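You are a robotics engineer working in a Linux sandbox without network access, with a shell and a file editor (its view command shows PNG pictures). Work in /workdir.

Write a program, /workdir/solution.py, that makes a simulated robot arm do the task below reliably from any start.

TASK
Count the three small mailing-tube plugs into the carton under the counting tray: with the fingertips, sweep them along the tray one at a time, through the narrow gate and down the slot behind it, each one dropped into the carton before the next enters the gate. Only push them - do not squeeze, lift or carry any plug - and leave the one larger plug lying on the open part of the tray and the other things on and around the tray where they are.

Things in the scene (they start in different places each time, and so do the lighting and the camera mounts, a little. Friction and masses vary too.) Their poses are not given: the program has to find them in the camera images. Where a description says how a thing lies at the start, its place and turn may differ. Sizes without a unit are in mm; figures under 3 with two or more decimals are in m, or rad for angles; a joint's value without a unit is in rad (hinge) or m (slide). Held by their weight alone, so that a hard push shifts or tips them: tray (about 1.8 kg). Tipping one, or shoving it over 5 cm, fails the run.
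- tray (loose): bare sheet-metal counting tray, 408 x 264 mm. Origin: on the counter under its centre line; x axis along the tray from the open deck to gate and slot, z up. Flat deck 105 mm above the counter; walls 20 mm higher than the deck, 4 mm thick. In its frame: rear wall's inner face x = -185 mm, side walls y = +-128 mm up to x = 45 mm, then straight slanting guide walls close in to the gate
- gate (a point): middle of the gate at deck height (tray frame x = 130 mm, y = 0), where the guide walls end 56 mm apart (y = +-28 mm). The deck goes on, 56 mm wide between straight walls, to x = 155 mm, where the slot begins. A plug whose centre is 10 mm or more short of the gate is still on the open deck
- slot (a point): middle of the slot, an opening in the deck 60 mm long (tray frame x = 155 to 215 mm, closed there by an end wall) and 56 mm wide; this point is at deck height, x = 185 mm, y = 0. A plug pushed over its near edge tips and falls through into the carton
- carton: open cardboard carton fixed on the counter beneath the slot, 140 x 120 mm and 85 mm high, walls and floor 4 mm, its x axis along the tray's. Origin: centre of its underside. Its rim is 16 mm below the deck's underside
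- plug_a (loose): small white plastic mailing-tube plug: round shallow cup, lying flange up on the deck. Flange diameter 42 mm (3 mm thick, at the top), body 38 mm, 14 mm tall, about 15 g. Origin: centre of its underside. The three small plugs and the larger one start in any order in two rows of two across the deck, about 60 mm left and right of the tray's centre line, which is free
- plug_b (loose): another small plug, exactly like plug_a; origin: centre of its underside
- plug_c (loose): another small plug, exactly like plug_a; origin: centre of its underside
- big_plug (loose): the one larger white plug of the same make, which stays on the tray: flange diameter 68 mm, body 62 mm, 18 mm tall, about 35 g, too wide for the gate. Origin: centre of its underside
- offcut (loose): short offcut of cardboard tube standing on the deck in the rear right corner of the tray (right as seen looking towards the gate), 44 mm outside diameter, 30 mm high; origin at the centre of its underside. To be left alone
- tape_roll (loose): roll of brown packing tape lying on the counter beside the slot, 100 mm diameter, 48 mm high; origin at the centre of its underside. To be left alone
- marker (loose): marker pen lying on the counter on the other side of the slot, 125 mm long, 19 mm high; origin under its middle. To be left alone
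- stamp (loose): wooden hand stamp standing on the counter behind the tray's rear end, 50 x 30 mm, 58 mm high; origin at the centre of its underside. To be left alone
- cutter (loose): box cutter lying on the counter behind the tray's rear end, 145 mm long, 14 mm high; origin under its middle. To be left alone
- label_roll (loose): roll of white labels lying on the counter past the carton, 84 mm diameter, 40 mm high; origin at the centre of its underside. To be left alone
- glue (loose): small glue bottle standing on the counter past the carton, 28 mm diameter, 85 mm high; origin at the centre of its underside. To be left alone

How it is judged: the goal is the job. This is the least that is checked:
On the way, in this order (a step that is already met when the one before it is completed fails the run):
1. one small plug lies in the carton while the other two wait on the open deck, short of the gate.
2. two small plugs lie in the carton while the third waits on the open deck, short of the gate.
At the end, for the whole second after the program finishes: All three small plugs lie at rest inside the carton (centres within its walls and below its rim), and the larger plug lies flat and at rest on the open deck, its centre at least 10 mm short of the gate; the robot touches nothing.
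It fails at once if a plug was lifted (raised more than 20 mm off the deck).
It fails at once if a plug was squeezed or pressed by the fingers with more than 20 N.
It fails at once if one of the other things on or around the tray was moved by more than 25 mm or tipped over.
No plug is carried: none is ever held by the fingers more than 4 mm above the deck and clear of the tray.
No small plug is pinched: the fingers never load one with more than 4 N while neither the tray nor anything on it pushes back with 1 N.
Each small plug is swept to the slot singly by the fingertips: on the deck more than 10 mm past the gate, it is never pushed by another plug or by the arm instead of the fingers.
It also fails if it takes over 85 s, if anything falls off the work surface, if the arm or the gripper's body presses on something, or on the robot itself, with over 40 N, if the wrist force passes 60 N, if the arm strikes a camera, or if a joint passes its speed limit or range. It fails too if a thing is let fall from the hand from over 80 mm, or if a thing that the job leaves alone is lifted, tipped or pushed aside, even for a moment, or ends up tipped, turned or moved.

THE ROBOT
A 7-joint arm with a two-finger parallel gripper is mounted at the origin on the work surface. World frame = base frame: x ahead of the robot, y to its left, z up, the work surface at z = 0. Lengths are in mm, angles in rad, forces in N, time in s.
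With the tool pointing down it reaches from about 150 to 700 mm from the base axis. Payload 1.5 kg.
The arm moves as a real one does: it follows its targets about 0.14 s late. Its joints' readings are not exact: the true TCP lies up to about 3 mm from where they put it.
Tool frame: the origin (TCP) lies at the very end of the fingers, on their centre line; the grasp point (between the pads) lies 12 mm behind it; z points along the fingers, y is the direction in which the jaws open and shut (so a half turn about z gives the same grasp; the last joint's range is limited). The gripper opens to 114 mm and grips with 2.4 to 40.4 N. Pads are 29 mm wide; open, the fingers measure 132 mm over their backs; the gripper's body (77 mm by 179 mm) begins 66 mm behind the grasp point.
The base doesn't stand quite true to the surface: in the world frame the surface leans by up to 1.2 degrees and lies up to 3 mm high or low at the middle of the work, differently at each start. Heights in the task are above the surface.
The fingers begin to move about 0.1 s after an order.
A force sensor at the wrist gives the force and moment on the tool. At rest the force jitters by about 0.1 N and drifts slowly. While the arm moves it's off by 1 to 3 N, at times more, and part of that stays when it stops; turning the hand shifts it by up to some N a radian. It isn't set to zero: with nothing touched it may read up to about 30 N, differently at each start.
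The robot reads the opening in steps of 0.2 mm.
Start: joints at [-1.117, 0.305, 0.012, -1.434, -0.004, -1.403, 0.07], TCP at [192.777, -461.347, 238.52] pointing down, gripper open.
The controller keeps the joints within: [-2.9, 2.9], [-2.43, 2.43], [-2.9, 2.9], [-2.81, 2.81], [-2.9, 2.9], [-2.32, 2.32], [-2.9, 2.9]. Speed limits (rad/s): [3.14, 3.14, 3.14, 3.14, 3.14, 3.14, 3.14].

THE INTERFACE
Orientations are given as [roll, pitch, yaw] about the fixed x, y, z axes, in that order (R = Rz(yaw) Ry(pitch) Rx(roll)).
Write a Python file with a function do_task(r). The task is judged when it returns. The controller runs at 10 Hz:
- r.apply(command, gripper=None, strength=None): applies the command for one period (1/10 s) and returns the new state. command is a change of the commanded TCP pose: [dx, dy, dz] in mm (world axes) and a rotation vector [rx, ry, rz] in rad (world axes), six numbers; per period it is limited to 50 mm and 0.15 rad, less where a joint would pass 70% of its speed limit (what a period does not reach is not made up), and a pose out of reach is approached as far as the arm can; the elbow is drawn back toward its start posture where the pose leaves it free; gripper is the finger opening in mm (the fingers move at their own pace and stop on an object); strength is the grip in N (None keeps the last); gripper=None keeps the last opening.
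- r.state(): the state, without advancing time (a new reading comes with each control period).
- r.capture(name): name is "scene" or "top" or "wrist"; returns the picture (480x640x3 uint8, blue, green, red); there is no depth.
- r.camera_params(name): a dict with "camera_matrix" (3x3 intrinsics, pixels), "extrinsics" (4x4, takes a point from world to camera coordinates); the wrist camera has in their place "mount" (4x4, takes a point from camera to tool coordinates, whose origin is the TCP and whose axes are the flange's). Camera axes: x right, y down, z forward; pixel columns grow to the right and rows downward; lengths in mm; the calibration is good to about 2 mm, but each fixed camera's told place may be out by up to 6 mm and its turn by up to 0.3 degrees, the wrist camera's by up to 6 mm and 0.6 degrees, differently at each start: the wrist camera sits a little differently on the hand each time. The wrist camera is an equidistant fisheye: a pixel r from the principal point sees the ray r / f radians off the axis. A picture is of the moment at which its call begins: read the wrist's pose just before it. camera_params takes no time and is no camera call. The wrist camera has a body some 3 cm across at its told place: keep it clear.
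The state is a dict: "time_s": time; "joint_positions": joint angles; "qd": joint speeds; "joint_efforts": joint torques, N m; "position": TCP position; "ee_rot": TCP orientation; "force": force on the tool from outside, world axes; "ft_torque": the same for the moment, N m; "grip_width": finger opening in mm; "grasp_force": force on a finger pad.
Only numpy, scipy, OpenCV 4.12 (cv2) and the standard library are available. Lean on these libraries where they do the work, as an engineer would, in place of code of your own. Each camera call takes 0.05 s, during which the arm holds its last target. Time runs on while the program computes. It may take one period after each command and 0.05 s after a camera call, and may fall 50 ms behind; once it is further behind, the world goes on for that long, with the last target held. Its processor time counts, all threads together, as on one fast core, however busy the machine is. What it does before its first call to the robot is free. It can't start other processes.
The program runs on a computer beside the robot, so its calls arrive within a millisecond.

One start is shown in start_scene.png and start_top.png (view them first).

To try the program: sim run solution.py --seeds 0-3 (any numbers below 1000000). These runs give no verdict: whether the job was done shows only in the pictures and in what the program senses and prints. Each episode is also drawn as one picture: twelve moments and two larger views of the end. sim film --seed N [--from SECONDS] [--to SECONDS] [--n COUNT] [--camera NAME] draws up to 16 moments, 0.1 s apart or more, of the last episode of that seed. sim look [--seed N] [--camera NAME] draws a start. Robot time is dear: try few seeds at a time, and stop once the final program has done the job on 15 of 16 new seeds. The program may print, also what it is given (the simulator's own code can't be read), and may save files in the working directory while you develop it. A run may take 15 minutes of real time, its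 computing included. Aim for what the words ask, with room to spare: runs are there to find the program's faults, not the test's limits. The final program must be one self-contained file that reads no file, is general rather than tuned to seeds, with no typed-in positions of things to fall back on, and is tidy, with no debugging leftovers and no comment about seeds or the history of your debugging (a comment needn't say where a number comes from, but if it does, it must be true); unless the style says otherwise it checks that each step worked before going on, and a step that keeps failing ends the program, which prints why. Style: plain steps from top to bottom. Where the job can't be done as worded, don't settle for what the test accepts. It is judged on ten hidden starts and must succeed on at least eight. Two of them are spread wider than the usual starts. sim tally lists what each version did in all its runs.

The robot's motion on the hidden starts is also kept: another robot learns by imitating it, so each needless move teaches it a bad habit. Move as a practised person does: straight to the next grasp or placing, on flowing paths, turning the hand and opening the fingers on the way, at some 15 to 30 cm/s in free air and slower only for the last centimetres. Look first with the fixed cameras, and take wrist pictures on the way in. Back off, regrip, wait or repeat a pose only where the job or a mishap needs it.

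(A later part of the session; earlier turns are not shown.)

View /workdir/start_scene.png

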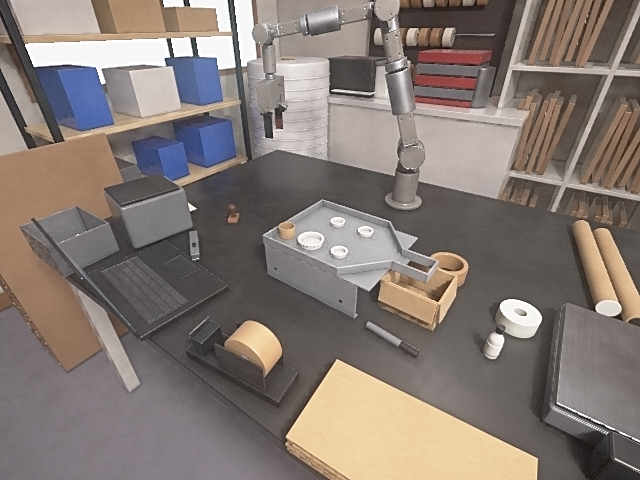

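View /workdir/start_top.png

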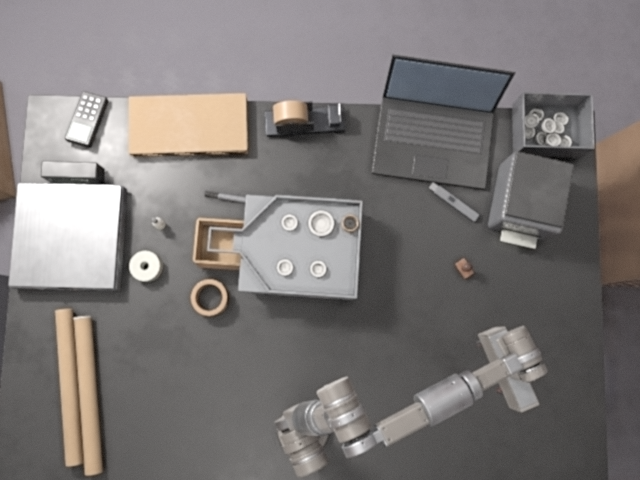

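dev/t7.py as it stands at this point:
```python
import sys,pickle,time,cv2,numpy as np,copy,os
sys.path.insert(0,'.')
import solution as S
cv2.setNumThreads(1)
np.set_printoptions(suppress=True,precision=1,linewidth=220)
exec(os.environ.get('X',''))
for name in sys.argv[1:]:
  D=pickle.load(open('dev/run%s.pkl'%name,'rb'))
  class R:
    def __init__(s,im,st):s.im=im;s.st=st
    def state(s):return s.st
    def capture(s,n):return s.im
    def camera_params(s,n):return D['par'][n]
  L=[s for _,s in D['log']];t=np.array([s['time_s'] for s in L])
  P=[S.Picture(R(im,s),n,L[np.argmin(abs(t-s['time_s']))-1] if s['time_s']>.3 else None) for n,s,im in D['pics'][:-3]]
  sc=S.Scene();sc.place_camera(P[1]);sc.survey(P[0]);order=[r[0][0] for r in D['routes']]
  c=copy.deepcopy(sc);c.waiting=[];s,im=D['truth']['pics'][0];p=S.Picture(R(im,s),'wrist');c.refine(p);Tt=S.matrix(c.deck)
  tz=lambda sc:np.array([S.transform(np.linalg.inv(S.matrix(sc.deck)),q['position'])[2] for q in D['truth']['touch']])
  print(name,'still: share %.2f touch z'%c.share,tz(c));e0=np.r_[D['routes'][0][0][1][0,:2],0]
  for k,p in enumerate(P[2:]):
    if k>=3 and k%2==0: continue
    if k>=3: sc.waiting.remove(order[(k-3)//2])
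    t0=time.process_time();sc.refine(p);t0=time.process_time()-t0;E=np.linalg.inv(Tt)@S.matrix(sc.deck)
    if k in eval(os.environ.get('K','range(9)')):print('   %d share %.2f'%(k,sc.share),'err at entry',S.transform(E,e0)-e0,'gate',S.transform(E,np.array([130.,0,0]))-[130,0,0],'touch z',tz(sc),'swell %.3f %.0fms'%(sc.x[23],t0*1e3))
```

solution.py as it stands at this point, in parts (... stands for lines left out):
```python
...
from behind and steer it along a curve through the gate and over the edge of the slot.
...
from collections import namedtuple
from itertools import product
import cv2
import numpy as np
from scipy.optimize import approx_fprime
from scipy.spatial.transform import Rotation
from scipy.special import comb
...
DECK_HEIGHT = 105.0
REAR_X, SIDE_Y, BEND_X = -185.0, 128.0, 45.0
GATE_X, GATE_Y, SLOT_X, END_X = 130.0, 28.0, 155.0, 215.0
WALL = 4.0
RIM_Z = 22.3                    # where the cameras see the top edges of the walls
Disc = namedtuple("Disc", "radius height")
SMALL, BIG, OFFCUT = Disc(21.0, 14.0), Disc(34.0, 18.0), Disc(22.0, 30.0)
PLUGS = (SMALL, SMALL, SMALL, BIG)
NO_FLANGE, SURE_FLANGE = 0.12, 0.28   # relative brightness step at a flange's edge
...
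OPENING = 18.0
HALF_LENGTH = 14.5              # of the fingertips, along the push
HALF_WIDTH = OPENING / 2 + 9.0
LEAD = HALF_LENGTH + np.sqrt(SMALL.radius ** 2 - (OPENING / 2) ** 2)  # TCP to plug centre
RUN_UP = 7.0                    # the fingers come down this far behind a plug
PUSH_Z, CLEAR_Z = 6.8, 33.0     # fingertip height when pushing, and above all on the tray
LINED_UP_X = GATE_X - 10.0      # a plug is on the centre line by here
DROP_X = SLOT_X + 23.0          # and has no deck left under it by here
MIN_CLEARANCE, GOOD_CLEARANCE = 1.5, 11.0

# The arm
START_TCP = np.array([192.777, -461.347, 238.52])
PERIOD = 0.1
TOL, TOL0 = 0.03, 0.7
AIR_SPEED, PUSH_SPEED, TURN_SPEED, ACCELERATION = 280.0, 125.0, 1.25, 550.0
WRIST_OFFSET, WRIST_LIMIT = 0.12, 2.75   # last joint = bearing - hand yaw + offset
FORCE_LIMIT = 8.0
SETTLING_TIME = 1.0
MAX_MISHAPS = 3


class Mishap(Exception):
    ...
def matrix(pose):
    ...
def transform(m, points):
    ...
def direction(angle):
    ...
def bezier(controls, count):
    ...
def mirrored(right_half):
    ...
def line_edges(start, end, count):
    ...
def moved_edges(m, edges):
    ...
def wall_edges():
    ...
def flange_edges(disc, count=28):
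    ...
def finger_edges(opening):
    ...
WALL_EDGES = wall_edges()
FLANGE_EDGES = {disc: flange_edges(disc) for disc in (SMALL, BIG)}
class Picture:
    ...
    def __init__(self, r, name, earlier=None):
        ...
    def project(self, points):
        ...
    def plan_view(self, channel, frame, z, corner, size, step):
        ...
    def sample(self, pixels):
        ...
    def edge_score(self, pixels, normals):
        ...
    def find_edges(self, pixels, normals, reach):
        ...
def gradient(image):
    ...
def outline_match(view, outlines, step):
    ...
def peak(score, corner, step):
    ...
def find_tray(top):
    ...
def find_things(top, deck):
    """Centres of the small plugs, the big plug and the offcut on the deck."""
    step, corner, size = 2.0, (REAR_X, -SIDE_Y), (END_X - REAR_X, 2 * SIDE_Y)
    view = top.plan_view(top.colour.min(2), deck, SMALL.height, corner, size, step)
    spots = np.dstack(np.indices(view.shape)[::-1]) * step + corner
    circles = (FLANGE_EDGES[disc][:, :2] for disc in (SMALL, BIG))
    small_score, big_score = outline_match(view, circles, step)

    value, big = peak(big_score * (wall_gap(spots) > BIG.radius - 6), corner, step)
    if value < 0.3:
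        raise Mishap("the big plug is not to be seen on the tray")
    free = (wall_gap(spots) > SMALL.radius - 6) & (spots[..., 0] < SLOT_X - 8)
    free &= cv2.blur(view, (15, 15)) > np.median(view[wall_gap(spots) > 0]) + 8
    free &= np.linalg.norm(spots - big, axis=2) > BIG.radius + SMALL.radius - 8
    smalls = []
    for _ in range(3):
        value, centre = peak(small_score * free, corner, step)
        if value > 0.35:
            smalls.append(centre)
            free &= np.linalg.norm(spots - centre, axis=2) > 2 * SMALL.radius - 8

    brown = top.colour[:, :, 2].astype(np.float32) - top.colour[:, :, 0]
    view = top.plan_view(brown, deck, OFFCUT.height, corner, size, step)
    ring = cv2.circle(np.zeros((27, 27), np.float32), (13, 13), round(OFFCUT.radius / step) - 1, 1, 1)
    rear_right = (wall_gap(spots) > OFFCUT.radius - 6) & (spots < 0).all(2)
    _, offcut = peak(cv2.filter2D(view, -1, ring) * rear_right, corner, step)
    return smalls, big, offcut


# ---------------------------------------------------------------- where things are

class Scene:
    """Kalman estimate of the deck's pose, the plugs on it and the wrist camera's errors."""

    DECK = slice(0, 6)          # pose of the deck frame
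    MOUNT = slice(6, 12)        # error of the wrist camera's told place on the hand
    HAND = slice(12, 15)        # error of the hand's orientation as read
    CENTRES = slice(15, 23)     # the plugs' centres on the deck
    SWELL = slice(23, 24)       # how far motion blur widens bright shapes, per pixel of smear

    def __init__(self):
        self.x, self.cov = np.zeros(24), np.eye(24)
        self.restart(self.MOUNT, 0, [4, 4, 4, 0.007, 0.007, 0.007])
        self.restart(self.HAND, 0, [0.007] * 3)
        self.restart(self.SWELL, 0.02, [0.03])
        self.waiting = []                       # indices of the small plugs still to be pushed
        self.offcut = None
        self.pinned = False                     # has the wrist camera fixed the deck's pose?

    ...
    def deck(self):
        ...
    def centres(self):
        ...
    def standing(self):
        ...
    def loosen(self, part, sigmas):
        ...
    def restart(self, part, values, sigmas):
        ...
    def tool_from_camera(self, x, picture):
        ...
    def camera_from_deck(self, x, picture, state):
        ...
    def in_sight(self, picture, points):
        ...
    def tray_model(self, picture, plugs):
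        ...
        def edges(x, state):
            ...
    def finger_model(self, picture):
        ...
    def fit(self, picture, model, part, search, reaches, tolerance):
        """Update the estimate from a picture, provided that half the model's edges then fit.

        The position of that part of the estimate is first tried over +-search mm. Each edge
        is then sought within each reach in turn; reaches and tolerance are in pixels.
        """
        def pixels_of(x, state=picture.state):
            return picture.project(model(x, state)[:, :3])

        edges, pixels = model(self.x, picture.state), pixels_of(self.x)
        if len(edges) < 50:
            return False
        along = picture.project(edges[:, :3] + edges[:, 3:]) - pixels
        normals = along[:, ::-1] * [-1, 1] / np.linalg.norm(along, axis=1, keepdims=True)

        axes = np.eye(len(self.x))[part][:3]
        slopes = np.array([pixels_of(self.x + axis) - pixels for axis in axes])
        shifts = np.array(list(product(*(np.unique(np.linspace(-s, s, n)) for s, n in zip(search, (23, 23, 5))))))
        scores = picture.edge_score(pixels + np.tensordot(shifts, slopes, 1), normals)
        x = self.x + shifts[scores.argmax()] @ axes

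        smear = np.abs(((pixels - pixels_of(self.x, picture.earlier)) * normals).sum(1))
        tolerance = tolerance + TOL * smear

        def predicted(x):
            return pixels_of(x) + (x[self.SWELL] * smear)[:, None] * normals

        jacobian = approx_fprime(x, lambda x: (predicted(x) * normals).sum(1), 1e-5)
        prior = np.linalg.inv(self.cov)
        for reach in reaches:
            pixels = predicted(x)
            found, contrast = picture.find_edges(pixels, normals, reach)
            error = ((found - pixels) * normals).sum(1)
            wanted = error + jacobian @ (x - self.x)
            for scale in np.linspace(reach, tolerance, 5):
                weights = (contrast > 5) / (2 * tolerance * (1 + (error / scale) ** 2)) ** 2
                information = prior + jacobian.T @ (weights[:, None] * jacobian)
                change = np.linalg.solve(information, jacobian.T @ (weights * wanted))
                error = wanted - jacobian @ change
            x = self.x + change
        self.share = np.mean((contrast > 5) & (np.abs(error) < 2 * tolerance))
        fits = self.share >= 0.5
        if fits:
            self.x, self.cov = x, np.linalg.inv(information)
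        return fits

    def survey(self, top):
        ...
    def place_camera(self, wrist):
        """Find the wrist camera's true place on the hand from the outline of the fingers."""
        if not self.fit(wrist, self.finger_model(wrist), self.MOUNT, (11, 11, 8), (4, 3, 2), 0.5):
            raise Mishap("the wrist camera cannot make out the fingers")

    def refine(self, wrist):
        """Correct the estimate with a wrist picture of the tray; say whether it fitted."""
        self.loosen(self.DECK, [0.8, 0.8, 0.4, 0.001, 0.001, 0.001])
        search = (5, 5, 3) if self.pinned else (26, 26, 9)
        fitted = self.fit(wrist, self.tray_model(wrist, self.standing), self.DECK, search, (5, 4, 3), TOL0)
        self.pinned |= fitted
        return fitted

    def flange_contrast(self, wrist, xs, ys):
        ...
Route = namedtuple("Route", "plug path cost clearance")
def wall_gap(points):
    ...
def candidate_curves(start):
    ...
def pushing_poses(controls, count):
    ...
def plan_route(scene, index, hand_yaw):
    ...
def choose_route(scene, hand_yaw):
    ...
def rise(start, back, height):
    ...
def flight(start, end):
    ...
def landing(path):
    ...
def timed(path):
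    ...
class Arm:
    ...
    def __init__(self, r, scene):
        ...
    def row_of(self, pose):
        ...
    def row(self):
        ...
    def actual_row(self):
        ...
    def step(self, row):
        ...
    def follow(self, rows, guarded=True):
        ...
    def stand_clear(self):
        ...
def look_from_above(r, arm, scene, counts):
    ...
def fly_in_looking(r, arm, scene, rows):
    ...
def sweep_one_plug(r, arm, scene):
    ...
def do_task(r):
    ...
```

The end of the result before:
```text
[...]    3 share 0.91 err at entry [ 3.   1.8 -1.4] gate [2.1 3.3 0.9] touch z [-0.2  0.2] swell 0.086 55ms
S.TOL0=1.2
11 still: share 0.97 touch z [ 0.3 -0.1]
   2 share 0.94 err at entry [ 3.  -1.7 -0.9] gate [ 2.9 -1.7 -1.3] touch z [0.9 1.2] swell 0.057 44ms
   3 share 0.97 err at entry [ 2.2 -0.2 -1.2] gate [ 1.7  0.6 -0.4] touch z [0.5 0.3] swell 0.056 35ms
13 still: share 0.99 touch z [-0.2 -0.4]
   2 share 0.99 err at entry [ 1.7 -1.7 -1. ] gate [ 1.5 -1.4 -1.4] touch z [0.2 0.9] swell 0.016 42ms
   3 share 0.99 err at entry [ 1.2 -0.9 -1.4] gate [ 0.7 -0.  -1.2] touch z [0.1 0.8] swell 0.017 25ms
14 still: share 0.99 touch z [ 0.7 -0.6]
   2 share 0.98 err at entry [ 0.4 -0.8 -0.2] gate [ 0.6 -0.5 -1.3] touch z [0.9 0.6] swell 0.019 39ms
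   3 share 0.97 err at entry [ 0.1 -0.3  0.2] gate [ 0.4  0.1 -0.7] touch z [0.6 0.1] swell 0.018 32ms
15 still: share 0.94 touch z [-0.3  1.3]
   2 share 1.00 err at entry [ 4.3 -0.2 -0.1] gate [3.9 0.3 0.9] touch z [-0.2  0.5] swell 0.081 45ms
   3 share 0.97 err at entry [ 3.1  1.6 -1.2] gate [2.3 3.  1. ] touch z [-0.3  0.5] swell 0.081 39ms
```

```bash
cd /workdir; python3 - <<'E'
exec(open('dev/edit.py').read())
rep("    SWELL = slice(23, 24)       # how far motion blur widens bright shapes, per pixel of smear\n","    BLUR = slice(23, 25)        # per period's motion: how far bright shapes swell, and trail\n")
rep("np.zeros(24), np.eye(24)","np.zeros(25), np.eye(25)")
rep("        self.restart(self.SWELL, 0.02, [0.03])\n","        self.restart(self.BLUR, [0.03, 0.1], [0.03, 0.07])\n        self.cov[23, 24] = self.cov[24, 23] = 0.85 * 0.03 * 0.07    # both grow with exposure\n")
between("        smear = np.abs(((pixels","        jacobian =",'''        motion = pixels - pixels_of(self.x, picture.earlier)
        smear = np.abs((motion * normals).sum(1))
        tolerance = tolerance + 0.04 * smear

        def predicted(x):
            swell, trail = x[self.BLUR]
            return pixels_of(x) + swell * smear[:, None] * normals - trail * motion

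''')
rep("edges, pixels = model(self.x, picture.state), pixels_of(self.x)","edges, pixels = model(self.x, picture.state), pixels_of(self.x)")
# the search starts from the blur-aware prediction
i=s.index("        axes = np.eye");j=s.index("        motion = pixels -");k=s.index("        jacobian =")
s=s[:i]+s[j:k]+s[i:j].replace("edge_score(pixels +","edge_score(predicted(self.x) +")+s[k:]
rep("TOL, TOL0 = 0.03, 0.7\n","");rep("(5, 4, 3), TOL0","(5, 4, 3), 1.0")
save()
E
sed -i "s/'swell %.3f %.0fms'%(sc.x\[23\],/'swell %.3f %.3f %.0fms'%(sc.x[23],sc.x[24],/" dev/t7.py; export OMP_NUM_THREADS=1; python3 dev/t7.py 11 13 14 15
```

```text
11 still: share 0.97 touch z [ 0.3 -0.1]
   0 share 0.99 err at entry [ 0.2 -0.3  0.6] gate [ 0.1 -0.2  1. ] touch z [-0.6 -1.1] swell 0.046 0.135 43ms
   1 share 1.00 err at entry [-0.3  0.6  0.2] gate [-0.3  0.6 -0.1] touch z [-0.2 -0.1] swell 0.057 0.156 107ms
   2 share 0.94 err at entry [ 1.   0.2 -0.3] gate [ 0.9  0.3 -0.3] touch z [0.  0.1] swell 0.057 0.141 74ms
   3 share 0.97 err at entry [ 0.4 -0.9  0.2] gate [ 0.4 -0.8 -0.2] touch z [-0.  0.] swell 0.054 0.121 69ms
   5 share 0.98 err at entry [ 0.2 -0.8  0.2] gate [ 0.1 -0.7 -0.3] touch z [0.1 0.1] swell 0.053 0.119 65ms
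   7 share 1.00 err at entry [-0.  -0.7  0.2] gate [-0.1 -0.6 -0.3] touch z [0.1 0.1] swell 0.053 0.118 63ms
13 still: share 0.99 touch z [-0.2 -0.5]
   0 share 1.00 err at entry [-0.3 -1.6 -0.7] gate [-0.2 -1.8 -2.1] touch z [0.5 1.4] swell 0.014 0.064 68ms
   1 share 1.00 err at entry [ 0.1 -0.8 -0.5] gate [ 0.1 -0.7 -1.3] touch z [-0.1  0.6] swell 0.016 0.068 68ms
   2 share 0.99 err at entry [ 1.1 -1.1 -0.6] gate [ 0.9 -0.7 -1. ] touch z [-0.2  0.4] swell 0.016 0.058 42ms
   3 share 1.00 err at entry [ 0.6 -1.1 -0.6] gate [ 0.3 -0.6 -1. ] touch z [-0.2  0.4] swell 0.016 0.052 30ms
   5 share 0.89 err at entry [ 0.2 -1.2 -0.7] gate [-0.1 -0.6 -1.1] touch z [-0.1  0.5] swell 0.016 0.048 27ms
   7 share 0.83 err at entry [ 0.3 -1.1 -0.6] gate [ 0.  -0.7 -0.9] touch z [-0.3  0.3] swell 0.016 0.048 29ms
14 still: share 0.99 touch z [ 0.6 -0.6]
   0 share 0.99 err at entry [-1.5  0.3  2.6] gate [-1.1  1.1  2.5] touch z [-1.4 -3.1] swell 0.029 0.098 23ms
   1 share 1.00 err at entry [-1.2  0.8  1.5] gate [-0.8  1.5  1. ] touch z [-0.8 -1.6] swell 0.029 0.100 36ms
   2 share 0.98 err at entry [-1.1  0.5  0.4] gate [-0.9  0.9 -0.6] touch z [ 0.1 -0.1] swell 0.022 0.087 43ms
   3 share 0.98 err at entry [-0.5  0.5  0.2] gate [-0.2  1.1 -0.5] touch z [ 0.5 -0.2] swell 0.017 0.052 37ms
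   5 share 0.97 err at entry [-0.6  0.3  0.2] gate [-0.3  0.8 -0.5] touch z [ 0.4 -0.2] swell 0.015 0.049 36ms
   7 share 0.98 err at entry [-0.4 -0.2  0.3] gate [-0.2  0.3 -0.6] touch z [ 0.4 -0.1] swell 0.016 0.040 27ms
15 still: share 0.93 touch z [-0.3  1.2]
   0 share 0.99 err at entry [-0.5  0.8  2.3] gate [-0.4  0.6  2.3] touch z [-2.3 -1. ] swell 0.063 0.165 38ms
   1 share 0.99 err at entry [0.2 1.3 1.9] gate [0.  1.5 2.6] touch z [-1.8 -1.3] swell 0.079 0.197 41ms
   2 share 1.00 err at entry [1.3 1.5 0.9] gate [0.9 2.1 2.4] touch z [-1.3 -1. ] swell 0.081 0.191 38ms
   3 share 0.98 err at entry [0.7 0.6 0.7] gate [0.4 1.1 1.2] touch z [-0.9  0.1] swell 0.079 0.172 36ms
   5 share 0.98 err at entry [0.8 0.6 0.5] gate [0.4 1.1 1.2] touch z [-0.6  0.1] swell 0.079 0.171 30ms
   7 share 0.86 err at entry [1.1 0.4 0.4] gate [0.8 0.9 1.4] touch z [-0.7 -0. ] swell 0.079 0.166 27ms
```

```bash
cd /workdir; python3 - <<'E'
exec(open('dev/edit.py').read())
between("        shifts = np.array(list(product(*(np.unique","        scores =",'''        spans = [np.linspace(-s, s, 2 * round(s / step) + 1) for s, step in zip(search, (2, 2, 4))]
        shifts = np.array(list(product(*spans)))
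''')
rep("(5, 5, 3) if self.pinned else (26, 26, 9)","(4, 4, 4) if self.pinned else (24, 24, 8)")
rep("(11, 11, 8), (4, 3, 2)","(10, 10, 8), (5, 3, 2)")
save()
E
cat > dev/rt.py <<'E'
import sys,pickle,cv2,numpy as np
sys.path.insert(0,'.')
import solution as S
ims=[]
for name in sys.argv[1:]:
  D=pickle.load(open('dev/run%s.pkl'%name,'rb'));deck=D['fits'][-1][3][:6];Ti=np.linalg.inv(S.matrix(deck))
  v=np.full((420,630,3),235,np.uint8);px=lambda p:np.int32((np.array(p)*[1,-1]-[-195,-140])*1.5)
  cv2.polylines(v,[px(S.mirrored([(-185,-128),(45,-128),(130,-28),(215,-28)]))],True,(0,0,0))
  _,cen,off=D['routes'][0]
  for c,r in list(zip(cen,(21,21,21,34)))+[(off,22)]: cv2.circle(v,px(c),int(r*1.5),(90,90,90))
  for (rt,_,_),col in zip(D['routes'],[(0,0,255),(255,0,0),(0,150,0),(0,150,200),(200,0,200)]):
    p=rt[1];cv2.polylines(v,[px(p[1:,:2]+S.LEAD*S.direction(p[1:,3]-p[-1,3]))],False,col,2);q=p[0]
    cv2.polylines(v,[px(cv2.boxPoints(((q[0],q[1]),(29,36),np.degrees(q[3]))))],True,col)
  P=S.transform(Ti,np.array([s['position'] for _,s in D['log']]))
  for p in P: cv2.circle(v,px(p[:2]),2,(0,0,0) if p[2]<12 else (170,170,170),-1)
  F=np.array([s['force'] for _,s in D['log']]);u=F[0];m=[]
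  for f,p in zip(F,P):
    if p[2]<45:m.append(np.linalg.norm(f-u))
    u=u+.2*(f-u)
  cv2.putText(v,'%s F%.1f'%(name,max(m)),(5,22),0,.7,(0,0,0),2);ims.append(v)
while len(ims)%3: ims.append(0*ims[0])
cv2.imwrite('a.png',np.vstack([np.hstack(ims[i:i+3]) for i in range(0,len(ims),3)]))
E
python3 dev/rt.py 10 11 12 13 14 15; K='(2,)' python3 dev/t7.py 11 13 14 15; cat solution.py
```

View /workdir/a.png

```text
11 still: share 0.97 touch z [ 0.3 -0.1]
   2 share 0.94 err at entry [ 1.   0.2 -0.3] gate [ 0.9  0.4 -0.3] touch z [0.  0.1] swell 0.057 0.141 65ms
13 still: share 0.99 touch z [-0.3 -0.5]
   2 share 0.99 err at entry [ 1.1 -1.  -0.7] gate [ 0.9 -0.7 -1. ] touch z [-0.2  0.4] swell 0.016 0.058 51ms
14 still: share 0.99 touch z [ 0.6 -0.6]
   2 share 0.98 err at entry [-1.1  0.4  0.4] gate [-0.8  0.9 -0.6] touch z [ 0.  -0.2] swell 0.022 0.087 63ms
15 still: share 0.93 touch z [-0.3  1.2]
   2 share 1.00 err at entry [1.3 1.5 0.9] gate [0.9 2.1 2.4] touch z [-1.3 -1.1] swell 0.081 0.190 76ms
"""Sweep the three small plugs off the counting tray into the carton, one at a time.

The top camera finds the tray and what lies on it. Wrist pictures taken on the way in
then fix the tray relative to the fingertips. The slightly parted fingers cradle a plug
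from behind and steer it along a curve through the gate and over the edge of the slot.

Units are mm, rad, N and s. The deck frame is the tray's frame raised to the deck.
A pose is [x, y, z, roll, pitch, yaw]; a path row is [x, y, z, hand yaw] in the deck frame.
"""
from collections import namedtuple
from itertools import product

import cv2
import numpy as np
from scipy.optimize import approx_fprime
from scipy.spatial.transform import Rotation
from scipy.special import comb

# The tray and the things on it
DECK_HEIGHT = 105.0
REAR_X, SIDE_Y, BEND_X = -185.0, 128.0, 45.0
GATE_X, GATE_Y, SLOT_X, END_X = 130.0, 28.0, 155.0, 215.0
WALL = 4.0
RIM_Z = 22.3                    # where the cameras see the top edges of the walls
Disc = namedtuple("Disc", "radius height")
SMALL, BIG, OFFCUT = Disc(21.0, 14.0), Disc(34.0, 18.0), Disc(22.0, 30.0)
PLUGS = (SMALL, SMALL, SMALL, BIG)
NO_FLANGE, SURE_FLANGE = 0.12, 0.28   # relative brightness step at a flange's edge

# The fingers as a pusher
OPENING = 18.0
HALF_LENGTH = 14.5              # of the fingertips, along the push
HALF_WIDTH = OPENING / 2 + 9.0
LEAD = HALF_LENGTH + np.sqrt(SMALL.radius ** 2 - (OPENING / 2) ** 2)  # TCP to plug centre
RUN_UP = 7.0                    # the fingers come down this far behind a plug
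PUSH_Z, CLEAR_Z = 6.8, 33.0     # fingertip height when pushing, and above all on the tray
LINED_UP_X = GATE_X - 10.0      # a plug is on the centre line by here
DROP_X = SLOT_X + 23.0          # and has no deck left under it by here
MIN_CLEARANCE, GOOD_CLEARANCE = 1.5, 11.0

# The arm
START_TCP = np.array([192.777, -461.347, 238.52])
PERIOD = 0.1
AIR_SPEED, PUSH_SPEED, TURN_SPEED, ACCELERATION = 280.0, 125.0, 1.25, 550.0
WRIST_OFFSET, WRIST_LIMIT = 0.12, 2.75   # last joint = bearing - hand yaw + offset
FORCE_LIMIT = 8.0
SETTLING_TIME = 1.0
MAX_MISHAPS = 3


class Mishap(Exception):
    """A step did not work; looking again and retrying may cure it."""


# ---------------------------------------------------------------- geometry

def matrix(pose):
    m = np.eye(4)
    m[:3, :3] = Rotation.from_euler("xyz", pose[3:]).as_matrix()
    m[:3, 3] = pose[:3]
    return m


def transform(m, points):
    return points @ m[:3, :3].T + m[:3, 3]


def direction(angle):
    return np.stack([np.cos(angle), np.sin(angle)], -1)


def bezier(controls, count):
    """Points on the Bezier curves whose control points run along the last axis but one."""
    degree = controls.shape[-2] - 1
    k, t = np.arange(degree + 1), np.linspace(0, 1, count)[:, None]
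    return (comb(degree, k) * t ** k * (1 - t) ** (degree - k)) @ controls


def mirrored(right_half):
    return np.array(right_half + [(x, -y) for x, y in right_half[::-1]])


# ---------------------------------------------------------------- edge models
# An edge is a row [point, tangent]; as the camera sees it, the bright side is on its left.

def line_edges(start, end, count):
    start, end = np.array(start, float), np.array(end, float)
    tangent = (end - start) / np.linalg.norm(end - start)
    return np.c_[np.linspace(start, end, count + 2)[1:-1], np.tile(tangent, (count, 1))]


def moved_edges(m, edges):
    return np.c_[transform(m, edges[:, :3]), edges[:, 3:] @ m[:3, :3].T]


def wall_edges():
    slant = 0.46 * WALL
    inner = mirrored([(REAR_X, -SIDE_Y), (BEND_X, -SIDE_Y), (GATE_X, -GATE_Y), (END_X, -GATE_Y)])
    outer = inner + mirrored([(-WALL, -WALL), (slant, -WALL), (slant, -WALL), (WALL, -WALL)])
    return np.vstack([line_edges([*a, RIM_Z], [*b, RIM_Z], int(np.linalg.norm(b - a) / 9))
                      for loop in (outer, inner[::-1])
                      for a, b in zip(loop, np.roll(loop, -1, 0))])


def flange_edges(disc, count=28):
    c, s = direction(np.linspace(0, 2 * np.pi, count, endpoint=False)).T
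    return np.c_[disc.radius * c, disc.radius * s, np.full(count, disc.height), -s, c, 0 * c]


def finger_edges(opening):
    """The outline of both fingers as the wrist camera sees it, in the tool frame."""
    w = opening / 2
    lines = [((13.6, w + 8.6, 0), (14.2, w + 9.8, -60), 14),
             ((13.6, w + 3.0, 0), (13.6, w + 8.6, 0), 3)]
    if opening > 50:
        lines += [((-13, w, -2.4), (13, w, -2.4), 8), ((-13, w, -35), (-13, w, -2.4), 8)]
    one = np.vstack([line_edges(*line) for line in lines])
    return np.vstack([one, one * [1, -1, 1, -1, 1, -1]])


WALL_EDGES = wall_edges()
FLANGE_EDGES = {disc: flange_edges(disc) for disc in (SMALL, BIG)}


# ---------------------------------------------------------------- pictures

class Picture:
    """One camera picture, with the robot's state at that moment and a period earlier."""

    def __init__(self, r, name, earlier=None):
        self.state = r.state()
        self.earlier = earlier or self.state
        self.colour = r.capture(name)
        self.params = r.camera_params(name)
        self.grey = cv2.GaussianBlur(self.colour[:, :, 1].astype(np.float32), (0, 0), 0.7)

    def project(self, points):
        """Pixels of points given in the camera's frame."""
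        k = self.params["camera_matrix"]
        if "mount" in self.params:
            off_axis = np.hypot(points[:, 0], points[:, 1])
            scale = np.arctan2(off_axis, points[:, 2]) / off_axis
        else:
            scale = 1 / points[:, 2]
        return points[:, :2] * scale[:, None] * np.diag(k)[:2] + k[:2, 2]

    def plan_view(self, channel, frame, z, corner, size, step):
        """A fixed camera's picture resampled on the plane at height z of a frame."""
        grid = np.array([[step, 0, corner[0]], [0, step, corner[1]], [0, 0, z], [0, 0, 1]])
        warp = self.params["camera_matrix"] @ (self.params["extrinsics"] @ frame)[:3] @ grid
        return cv2.warpPerspective(channel.astype(np.float32), warp,
                                   (int(size[0] / step), int(size[1] / step)),
                                   flags=cv2.INTER_LINEAR | cv2.WARP_INVERSE_MAP,
                                   borderMode=cv2.BORDER_REPLICATE)

    def sample(self, pixels):
        return cv2.remap(self.grey, pixels.astype(np.float32), None, cv2.INTER_LINEAR,
                         borderMode=cv2.BORDER_REPLICATE)

    def edge_score(self, pixels, normals):
        """How well each of several placings of a set of edges lies on the picture's edges."""
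        contrast = self.sample(pixels - 2 * normals) - self.sample(pixels + 2 * normals)
        return np.clip(contrast, -25, 25).sum(1)

    def find_edges(self, pixels, normals, reach):
        """The strongest bright-to-dark step along each normal, and its contrast."""
        span = np.arange(-reach - 1.5, reach + 1.6, 0.5)
        profile = self.sample(pixels[:, None] + span[:, None] * normals[:, None])
        fall = profile[:, :-4] - profile[:, 4:]
        best = fall[:, 1:-1].argmax(1) + 1
        before, peak, after = (fall[np.arange(len(fall)), best + k] for k in (-1, 0, 1))
        is_peak = (peak > before) & (peak >= after)
        between = 0.25 * (before - after) / np.where(is_peak, before - 2 * peak + after, np.inf)
        return pixels + (span[best + 2] + between)[:, None] * normals, peak * is_peak


def gradient(image):
    smooth = cv2.GaussianBlur(image, (0, 0), 1.0)
    return np.dstack([cv2.Sobel(smooth, cv2.CV_32F, 1, 0), cv2.Sobel(smooth, cv2.CV_32F, 0, 1)])


def outline_match(view, outlines, step):
    """For each outline of a bright shape, how well it fits about each pixel (at best 1)."""
    slopes = gradient(np.log(view + 20))
    slopes /= np.linalg.norm(slopes, axis=2, keepdims=True) + 0.2
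    for outline in outlines:
        half = int(np.abs(outline).max() / step) + 4
        shape = np.zeros((2 * half + 1,) * 2, np.uint8)
        cv2.fillPoly(shape, [np.int32((outline / step + half) * 16)], 255, cv2.LINE_AA, 4)
        template = gradient(shape.astype(np.float32))
        template /= np.linalg.norm(template, axis=2).sum()
        yield sum(cv2.filter2D(slopes[:, :, k], -1, template[:, :, k],
                               borderType=cv2.BORDER_CONSTANT) for k in (0, 1))


def peak(score, corner, step):
    _, value, _, pixel = cv2.minMaxLoc(score)
    return value, np.add(corner, np.multiply(pixel, step))


def find_tray(top):
    """Rough pose of the deck frame: search the arm's reach, then around the best match."""
    outline = mirrored([(REAR_X - WALL, -SIDE_Y - WALL), (GATE_X, -SIDE_Y - WALL),
                        (GATE_X, -GATE_Y - WALL), (END_X + WALL, -GATE_Y - WALL)])
    centre, yaw = np.array([450.0, 0.0]), 0.0
    for size, step, turns in ((1000, 10.0, np.arange(-180, 180, 8)), (560, 4.0, np.arange(-6, 7, 2))):
        corner, yaws = centre - size / 2, yaw + np.radians(turns)
        view = top.plan_view(top.colour.min(2), np.eye(4), DECK_HEIGHT + 15, corner, (size, size), step)
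        turned = (outline @ direction(np.array([a, a + np.pi / 2])) for a in yaws)
        matches = [peak(score, corner, step) for score in outline_match(view, turned, step)]
        best = np.argmax([value for value, _ in matches])
        centre, yaw = matches[best][1], yaws[best]
    return np.array([*centre, DECK_HEIGHT, 0, 0, yaw])


def find_things(top, deck):
    """Centres of the small plugs, the big plug and the offcut on the deck."""
    step, corner, size = 2.0, (REAR_X, -SIDE_Y), (END_X - REAR_X, 2 * SIDE_Y)
    view = top.plan_view(top.colour.min(2), deck, SMALL.height, corner, size, step)
    spots = np.dstack(np.indices(view.shape)[::-1]) * step + corner
    circles = (FLANGE_EDGES[disc][:, :2] for disc in (SMALL, BIG))
    small_score, big_score = outline_match(view, circles, step)

    value, big = peak(big_score * (wall_gap(spots) > BIG.radius - 6), corner, step)
    if value < 0.3:
        raise Mishap("the big plug is not to be seen on the tray")
    free = (wall_gap(spots) > SMALL.radius - 6) & (spots[..., 0] < SLOT_X - 8)
    free &= cv2.blur(view, (15, 15)) > np.median(view[wall_gap(spots) > 0]) + 8
    free &= np.linalg.norm(spots - big, axis=2) > BIG.radius + SMALL.radius - 8
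    smalls = []
    for _ in range(3):
        value, centre = peak(small_score * free, corner, step)
        if value > 0.35:
            smalls.append(centre)
            free &= np.linalg.norm(spots - centre, axis=2) > 2 * SMALL.radius - 8

    brown = top.colour[:, :, 2].astype(np.float32) - top.colour[:, :, 0]
    view = top.plan_view(brown, deck, OFFCUT.height, corner, size, step)
    ring = cv2.circle(np.zeros((27, 27), np.float32), (13, 13), round(OFFCUT.radius / step) - 1, 1, 1)
    rear_right = (wall_gap(spots) > OFFCUT.radius - 6) & (spots < 0).all(2)
    _, offcut = peak(cv2.filter2D(view, -1, ring) * rear_right, corner, step)
    return smalls, big, offcut


# ---------------------------------------------------------------- where things are

class Scene:
    """Kalman estimate of the deck's pose, the plugs on it and the wrist camera's errors."""

    DECK = slice(0, 6)          # pose of the deck frame
    MOUNT = slice(6, 12)        # error of the wrist camera's told place on the hand
    HAND = slice(12, 15)        # error of the hand's orientation as read
    CENTRES = slice(15, 23)     # the plugs' centres on the deck
    BLUR = slice(23, 25)        # per period's motion: how far bright shapes swell, and trail

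    def __init__(self):
        self.x, self.cov = np.zeros(25), np.eye(25)
        self.restart(self.MOUNT, 0, [4, 4, 4, 0.007, 0.007, 0.007])
        self.restart(self.HAND, 0, [0.007] * 3)
        self.restart(self.BLUR, [0.03, 0.1], [0.03, 0.07])
        self.cov[23, 24] = self.cov[24, 23] = 0.85 * 0.03 * 0.07    # both grow with exposure
        self.waiting = []                       # indices of the small plugs still to be pushed
        self.offcut = None
        self.pinned = False                     # has the wrist camera fixed the deck's pose?

    @property
    def deck(self):
        return self.x[self.DECK]

    @property
    def centres(self):
        return self.x[self.CENTRES].reshape(-1, 2)

    @property
    def standing(self):
        """Indices of the plugs that lie where the estimate has them."""
        return self.waiting + [PLUGS.index(BIG)]

    def loosen(self, part, sigmas):
        self.cov[part, part] += np.diag(np.square(sigmas))

    def restart(self, part, values, sigmas):
        self.x[part] = values
        self.cov[part, :] = self.cov[:, part] = 0
        self.loosen(part, sigmas)

    def tool_from_camera(self, x, picture):
        told = picture.params["mount"]
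        mount = told @ matrix(np.r_[0, 0, 0, x[self.MOUNT][3:]])
        mount[:3, 3] += x[self.MOUNT][:3]
        return mount

    def camera_from_deck(self, x, picture, state):
        if "extrinsics" in picture.params:
            return picture.params["extrinsics"] @ matrix(x[self.DECK])
        tool = matrix(np.r_[state["position"], state["ee_rot"]])
        tool[:3, :3] = Rotation.from_rotvec(x[self.HAND]).as_matrix() @ tool[:3, :3]
        return np.linalg.solve(tool @ self.tool_from_camera(x, picture), matrix(x[self.DECK]))

    def in_sight(self, picture, points):
        """Which camera-frame points are in the picture and not hidden by the gripper."""
        pixels = picture.project(points)
        seen = ((pixels > 8) & (pixels < [632, 472])).all(1)
        if "mount" in picture.params:
            mount = self.tool_from_camera(self.x, picture)
            eye, rays = mount[:3, 3], points @ mount[:3, :3].T
            seen &= rays[:, 0] > -0.63 * rays[:, 2]
            for side in (-1, 1):
                w = picture.state["grip_width"] / 2
                box = np.array([[-17, side * (w - 2), -95], [17, side * (w + 13), 2]])
                crossings = (box[:, None] - eye) / rays
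                seen &= crossings.min(0).max(1) > crossings.max(0).min(1)
        return seen

    def tray_model(self, picture, plugs):
        """The visible wall and flange edges, as a function of the estimate and robot state."""
        def edges(x, state):
            centres = np.pad(x[self.CENTRES].reshape(-1, 2), ((0, 0), (0, 4)))
            rows = np.vstack([WALL_EDGES] + [FLANGE_EDGES[PLUGS[i]] + centres[i] for i in plugs])
            return moved_edges(self.camera_from_deck(x, picture, state), rows)
< truncated lines 329-382 >
... if fits:
            self.x, self.cov = x, np.linalg.inv(information)
        return fits

    def survey(self, top):
        """Find the tray and what lies on it, afresh, in the top camera's picture."""
        self.pinned = False
        self.restart(self.DECK, find_tray(top), [6, 6, 2, 0.005, 0.005, 0.03])
        self.restart(self.CENTRES, 0, [2] * 8)
        if not self.fit(top, self.tray_model(top, []), self.DECK, (0, 0, 0), (4, 3), 1.5):
            raise Mishap("the top camera cannot make out the tray")
        smalls, big, self.offcut = find_things(top, matrix(self.deck))
        self.waiting = list(range(len(smalls)))
        self.centres[self.standing] = smalls + [big]
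        self.fit(top, self.tray_model(top, self.standing), self.DECK, (0, 0, 0), (2,), 1.5)
        self.loosen(self.DECK, [10, 10, 5, 0.015, 0.015, 0.01])   # the top camera's own error
        self.loosen(self.CENTRES, [0.7] * 8)

    def place_camera(self, wrist):
        """Find the wrist camera's true place on the hand from the outline of the fingers."""
        if not self.fit(wrist, self.finger_model(wrist), self.MOUNT, (10, 10, 8), (5, 3, 2), 0.5):
            raise Mishap("the wrist camera cannot make out the fingers")

    def refine(self, wrist):
        """Correct the estimate with a wrist picture of the tray; say whether it fitted."""
        self.loosen(self.DECK, [0.8, 0.8, 0.4, 0.001, 0.001, 0.001])
        search = (4, 4, 4) if self.pinned else (24, 24, 8)
        fitted = self.fit(wrist, self.tray_model(wrist, self.standing), self.DECK, search, (5, 4, 3), 1.0)
        self.pinned |= fitted
        return fitted

    def flange_contrast(self, wrist, xs, ys):
        """How sharply a small flange stands out from the deck, at the best of these centres."""
        centres = np.array(list(product(xs, ys, [SMALL.height])))
        outward = np.pad(direction(np.linspace(0, 2 * np.pi, 56, endpoint=False)), ((0, 0), (0, 1)))
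        frame = self.camera_from_deck(self.x, wrist, wrist.state)
        inside, outside = ((centres[:, None] + (SMALL.radius + side) * outward).reshape(-1, 3)
                           for side in (-1.3, 1.3))
        seen = (wall_gap(outside) > 10) & self.in_sight(wrist, transform(frame, outside))
        flange, deck = (wrist.sample(wrist.project(transform(frame, ring)).reshape(len(centres), -1, 2))
                        for ring in (inside, outside))
        seen = seen.reshape(flange.shape)
        contrast = np.sort(np.where(seen, (flange - deck) / (flange + 10), np.inf), axis=1)
        count = seen.sum(1)
        return contrast[np.arange(len(count)), count // 4][count >= 4].max(initial=0)


# ---------------------------------------------------------------- planning

Route = namedtuple("Route", "plug path cost clearance")


def wall_gap(points):
    """How far points on the deck are inside its walls."""
    x, y = points[..., 0], np.abs(points[..., 1])
    run, rise = GATE_X - BEND_X, SIDE_Y - GATE_Y
    slant = ((GATE_X - x) * rise + (GATE_Y - y) * run) / np.hypot(run, rise)
    return np.minimum(np.minimum(x - REAR_X, SIDE_Y - y), np.maximum(slant, GATE_Y - y))


def candidate_curves(start):
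    """Control points of curves that take a plug from start onto the centre line."""
    inward = -1 if start[1] > 0 else 1
    heading, lead_in, advance, swing = np.array(list(product(
        inward * np.radians(np.arange(-44, 97, 4)), (12, 20, 35, 70), (0.05, 0.25),
        inward * np.array([-30, 0, 30, 60, 100])))).T
    end_x = max(LINED_UP_X, start[0] + 15)
    controls = np.zeros((len(heading), 6, 2))
    controls[:, 0] = start
    controls[:, 1] = start + lead_in[:, None] * direction(heading)
    remaining = end_x - controls[:, 1, 0]
    controls[:, 2] = np.c_[controls[:, 1, 0] + advance * remaining, swing]
    controls[:, 3:, 0] = end_x - remaining[:, None] * [0.5, 0.25, 0]
    return controls[remaining > 0]


def pushing_poses(controls, count):
    """Plug centres, TCP positions and headings along curves, the run-up first."""
    plug = bezier(controls, count)
    velocity = bezier(np.diff(controls, axis=-2), count)
    heading = np.arctan2(velocity[..., 1], velocity[..., 0])
    first = np.r_[0, np.arange(count)]
    plug, heading = plug[..., first, :], heading[..., first]
    behind = np.r_[LEAD + RUN_UP, np.full(count, LEAD)]
    return plug, plug - behind[:, None] * direction(heading), heading


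def plan_route(scene, index, hand_yaw):
    """The best way to push one plug: clear of everything, with little turning."""
    controls = candidate_curves(scene.centres[index])
    plug, tcp, heading = pushing_poses(controls, 22)
    ahead, left = direction(heading), direction(heading + np.pi / 2)

    gaps = [wall_gap(plug) - SMALL.radius + 5]
    gaps += [wall_gap(tcp + a * HALF_LENGTH * ahead + b * HALF_WIDTH * left)
             for a, b in product((-1, 1), repeat=2)]
    others = [(scene.centres[i], PLUGS[i].radius) for i in scene.standing if i != index]
    for centre, radius in others + [(scene.offcut, OFFCUT.radius + 1)]:
        along = np.abs(((centre - tcp) * ahead).sum(-1)) - HALF_LENGTH
        across = np.abs(((centre - tcp) * left).sum(-1)) - HALF_WIDTH
        gaps.append(np.hypot(along.clip(0), across.clip(0)) - radius)
        gaps.append(np.linalg.norm(centre - plug, axis=-1) - SMALL.radius - radius)
    clearance = np.min(gaps, axis=(0, 2))

    lengths = np.linalg.norm(np.diff(plug[:, 1:], axis=1), axis=-1)
    bending = (np.diff(heading[:, 1:]) ** 2 / lengths).sum(1)
    direct = np.linalg.norm(plug[0, -1] - plug[0, 0])
    cost = 3 * (GOOD_CLEARANCE - clearance).clip(0) ** 2 + 1500 * bending
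    cost += (lengths.sum(1) - direct) + 0.25 * direct       # no detours; near plugs first
    cost[clearance < MIN_CLEARANCE] = np.inf

    # Either side of the hand can push, as far as the last joint's range allows.
    world = tcp @ matrix(scene.deck)[:2, :2].T + scene.deck[:2]
    joint = np.arctan2(world[..., 1], world[..., 0]) - scene.deck[5] - heading + WRIST_OFFSET
    half_turns = np.pi * np.arange(-2, 3)[:, None]
    in_range = np.abs(joint - half_turns[..., None]).max(-1) < WRIST_LIMIT
    turn = np.abs(heading[:, 0] + half_turns - hand_yaw)
    cost = np.where(in_range, cost + 25 * turn, np.inf)
    side, best = np.unravel_index(cost.argmin(), cost.shape)

    _, tcp, heading = pushing_poses(controls[best], 80)
    path = np.c_[tcp, np.full(len(tcp), PUSH_Z), heading + half_turns[side]]
    home_straight = np.linspace(path[-1], [DROP_X - LEAD, *path[-1, 1:]], 30)[1:]
    return Route(index, np.vstack([path, home_straight]), cost[side, best], clearance[best])


def choose_route(scene, hand_yaw):
    route = min((plan_route(scene, i, hand_yaw) for i in scene.waiting), key=lambda route: route.cost)
    if np.isinf(route.cost):
        raise Mishap("no plug can be pushed to the gate without touching something else")
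    return route


def rise(start, back, height):
    """Up off the deck, drawing back from the slot."""
    return np.linspace(start, [start[0] - back, start[1], height, start[3]], 12)


def flight(start, end):
    """Through the air and onto end from above; from the deck it is a low hop."""
    if start[2] > CLEAR_Z:
        controls = np.array([start, start + (end - start) * [1 / 3, 1 / 3, 0, 0], end + [0, 0, 110, 0], end])
        return bezier(controls, 100)
    up = rise(start, 15, CLEAR_Z)
    controls = np.array([up[-1], 2 * up[-1] - up[0], end + [0, 0, 40, 0], end])
    return np.vstack([up[:-1], bezier(controls, 100)])


def landing(path):
    """Straight down behind the plug, rounding off into the run-up."""
    entry, contact = path[:2]
    corner = np.array([entry + [0, 0, 5, 0], entry, entry + 0.4 * (contact - entry)])
    descent = np.linspace([*entry[:2], CLEAR_Z, entry[3]], corner[0], 12)
    return np.vstack([descent[:-1], bezier(corner, 8)])


def timed(path):
    """One path row per control period, within the speed and acceleration limits."""
    moves = np.diff(path, axis=0)
    lengths = np.linalg.norm(moves * [1, 1, 1, 100], axis=1)
    headings = moves * [1, 1, 1, 100] / lengths[:, None]
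    bend = np.linalg.norm(np.diff(headings, axis=0), axis=1) / lengths[1:] + 1e-9
    limit = np.interp(path[1:, 2], [CLEAR_Z, CLEAR_Z + 25], [PUSH_SPEED, AIR_SPEED])
    limit = np.minimum(limit, TURN_SPEED * lengths / (np.abs(moves[:, 3]) + 1e-9))
    speed = np.r_[0, np.minimum(limit[:-1], np.sqrt(ACCELERATION / bend)), 0]
    gain = 2 * ACCELERATION * np.r_[0, np.cumsum(lengths)]
    forward = np.minimum.accumulate(speed ** 2 - gain) + gain
    backward = np.minimum.accumulate((speed ** 2 + gain)[::-1])[::-1] - gain
    speed = np.sqrt(np.minimum(forward, backward).clip(0))
    times = np.r_[0, np.cumsum(2 * lengths / (speed[:-1] + speed[1:]))]
    ticks = np.linspace(0, times[-1], int(np.ceil(times[-1] / PERIOD)) + 1)[1:]
    return np.stack([np.interp(ticks, times, column) for column in path.T], 1)


# ---------------------------------------------------------------- the arm

class Arm:
    """Steps the hand through path rows, pointing straight at the deck."""

    def __init__(self, r, scene):
        self.r, self.scene = r, scene
        state = r.state()
        # Commands add up from the start pose, which the resting arm misses by a few mm.
        at_start = np.linalg.norm(state["position"] - START_TCP) < 15
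        position = START_TCP if at_start else state["position"]
        self.home = self.target = matrix(np.r_[position, 0, 0, state["ee_rot"][2]])
        self.usual_force = state["force"]
        self.earlier = state            # the state before the last step
        self.deck = scene.deck.copy()   # eases towards the estimate, so corrections are smooth

    def row_of(self, pose):
        """The path row of a world pose given as a matrix."""
        position = transform(np.linalg.inv(matrix(self.deck)), pose[:3, 3])
        return np.r_[position, np.arctan2(pose[1, 0], pose[0, 0]) - self.deck[5]]

    @property
    def row(self):
        return self.row_of(self.target)

    def actual_row(self):
        state = self.r.state()
        return self.row_of(matrix(np.r_[state["position"], state["ee_rot"]]))

    def step(self, row):
        """Command one row; return the sudden part of the force on the hand."""
        self.deck += 0.4 * (self.scene.deck - self.deck)
        target = matrix(self.deck) @ matrix(np.r_[row[:3], 0, 0, row[3]])
        turn = Rotation.from_matrix(target[:3, :3] @ self.target[:3, :3].T).as_rotvec()
        self.earlier = self.r.state()
        state = self.r.apply(np.r_[target[:3, 3] - self.target[:3, 3], turn], gripper=OPENING)
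        self.target = target
        surprise = state["force"] - self.usual_force
        self.usual_force = self.usual_force + 0.2 * surprise
        return np.linalg.norm(surprise)

    def follow(self, rows, guarded=True):
        for row in rows:
            if self.step(row) > FORCE_LIMIT and guarded and row[2] < CLEAR_Z:
                self.step(self.actual_row())
                raise Mishap("the fingers ran into something")

    def stand_clear(self):
        """Go back to the start pose, out of the top camera's way."""
        home, row = self.row_of(self.home), self.row
        if np.linalg.norm(home - row) > 1:
            up = rise(row, 0, max(row[2] + 5, CLEAR_Z))
            away = flight(home, up[-1])[::-1]
            self.follow(timed(np.vstack([up[:-1], away])), guarded=False)
            self.follow([home] * 3)


# ---------------------------------------------------------------- the job

def look_from_above(r, arm, scene, counts):
    """Find everything with the top camera, expecting one of these numbers of small plugs."""
    top, wrist = Picture(r, "top"), Picture(r, "wrist")
    scene.place_camera(wrist)
    scene.survey(top)
    arm.deck = scene.deck.copy()
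    if len(scene.waiting) not in counts:
        raise Mishap(f"the top camera sees {len(scene.waiting)} small plugs on the deck")


def fly_in_looking(r, arm, scene, rows):
    """Follow rows through the air, fixing the tray with wrist pictures on the way."""
    to_go = np.linalg.norm(rows[:, :3] - rows[-1, :3], axis=1)
    *legs, last_leg = np.split(rows, [np.count_nonzero(to_go > distance) for distance in (170, 60, 12)])
    for leg in legs:
        arm.follow(leg)
        fitted = scene.refine(Picture(r, "wrist", arm.earlier))
    if not fitted:
        raise Mishap("the wrist camera cannot make out the tray")
    arm.follow(last_leg)


def sweep_one_plug(r, arm, scene):
    route = choose_route(scene, arm.row[3])
    down = landing(route.path)
    rows = timed(np.vstack([flight(arm.row, down[0])[:-1], down, route.path[1:]]))
    over_plug = np.flatnonzero(rows[:, 2] > CLEAR_Z)[-1] + 1
    in_contact = np.flatnonzero(rows[:, 2] > PUSH_Z + 0.5)[-1] + 6
    near_gate = in_contact + np.count_nonzero(rows[in_contact:, 0] + LEAD < GATE_X - 25)

    # Fly to the plug.
    if scene.pinned:
        arm.follow(rows[:over_plug])
    else:
        fly_in_looking(r, arm, scene, rows[:over_plug])

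    # Come down behind it and steer it towards the gate, where it must still be at the fingers.
    scene.waiting.remove(route.plug)
    arm.follow(rows[over_plug:near_gate])
    hand, wrist = arm.actual_row(), Picture(r, "wrist", arm.earlier)
    scene.refine(wrist)
    x, y = hand[:2] + LEAD * direction(hand[3] - route.path[-1, 3])
    if x < GATE_X and scene.flange_contrast(wrist, x + np.arange(-6, 9), y + np.arange(-3, 4)) < NO_FLANGE:
        raise Mishap("the plug slipped away from the fingers")

    # Push it through the gate: the fingers must get to the slot, low, with no plug left behind.
    arm.follow(rows[near_gate:])
    hand, wrist = arm.actual_row(), Picture(r, "wrist")
    if hand[0] + LEAD < SLOT_X + 8 or hand[2] > SMALL.height - 1:
        raise Mishap("the fingers did not get the plug over the edge of the slot")
    behind = hand[0] - LEAD - np.arange(0, 25, 1.5)
    if scene.flange_contrast(wrist, behind, np.arange(-24, 25, 1.5)) > SURE_FLANGE:
        raise Mishap("the plug was left behind at the gate")


def do_task(r):
    scene = Scene()
    arm = Arm(r, scene)
    counts = [3]            # how many small plugs may be on the deck
    for _ in range(MAX_MISHAPS + 1):
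        try:
            look_from_above(r, arm, scene, counts)
            while scene.waiting:
                counts = [len(scene.waiting), len(scene.waiting) - 1]
                sweep_one_plug(r, arm, scene)
            break
        except Mishap as mishap:
            print(f"Mishap: {mishap}.")
            arm.stand_clear()
    else:
        print("Giving up: the job keeps failing.")
        return

    # Lift the fingers out of the gate and let the last plug come to rest.
    if arm.row[2] < CLEAR_Z:
        arm.follow(timed(rise(arm.row, 35, 2 * CLEAR_Z)), guarded=False)
    arm.follow([arm.row] * round(SETTLING_TIME / PERIOD))
    print("Three small plugs swept into the carton.")
```

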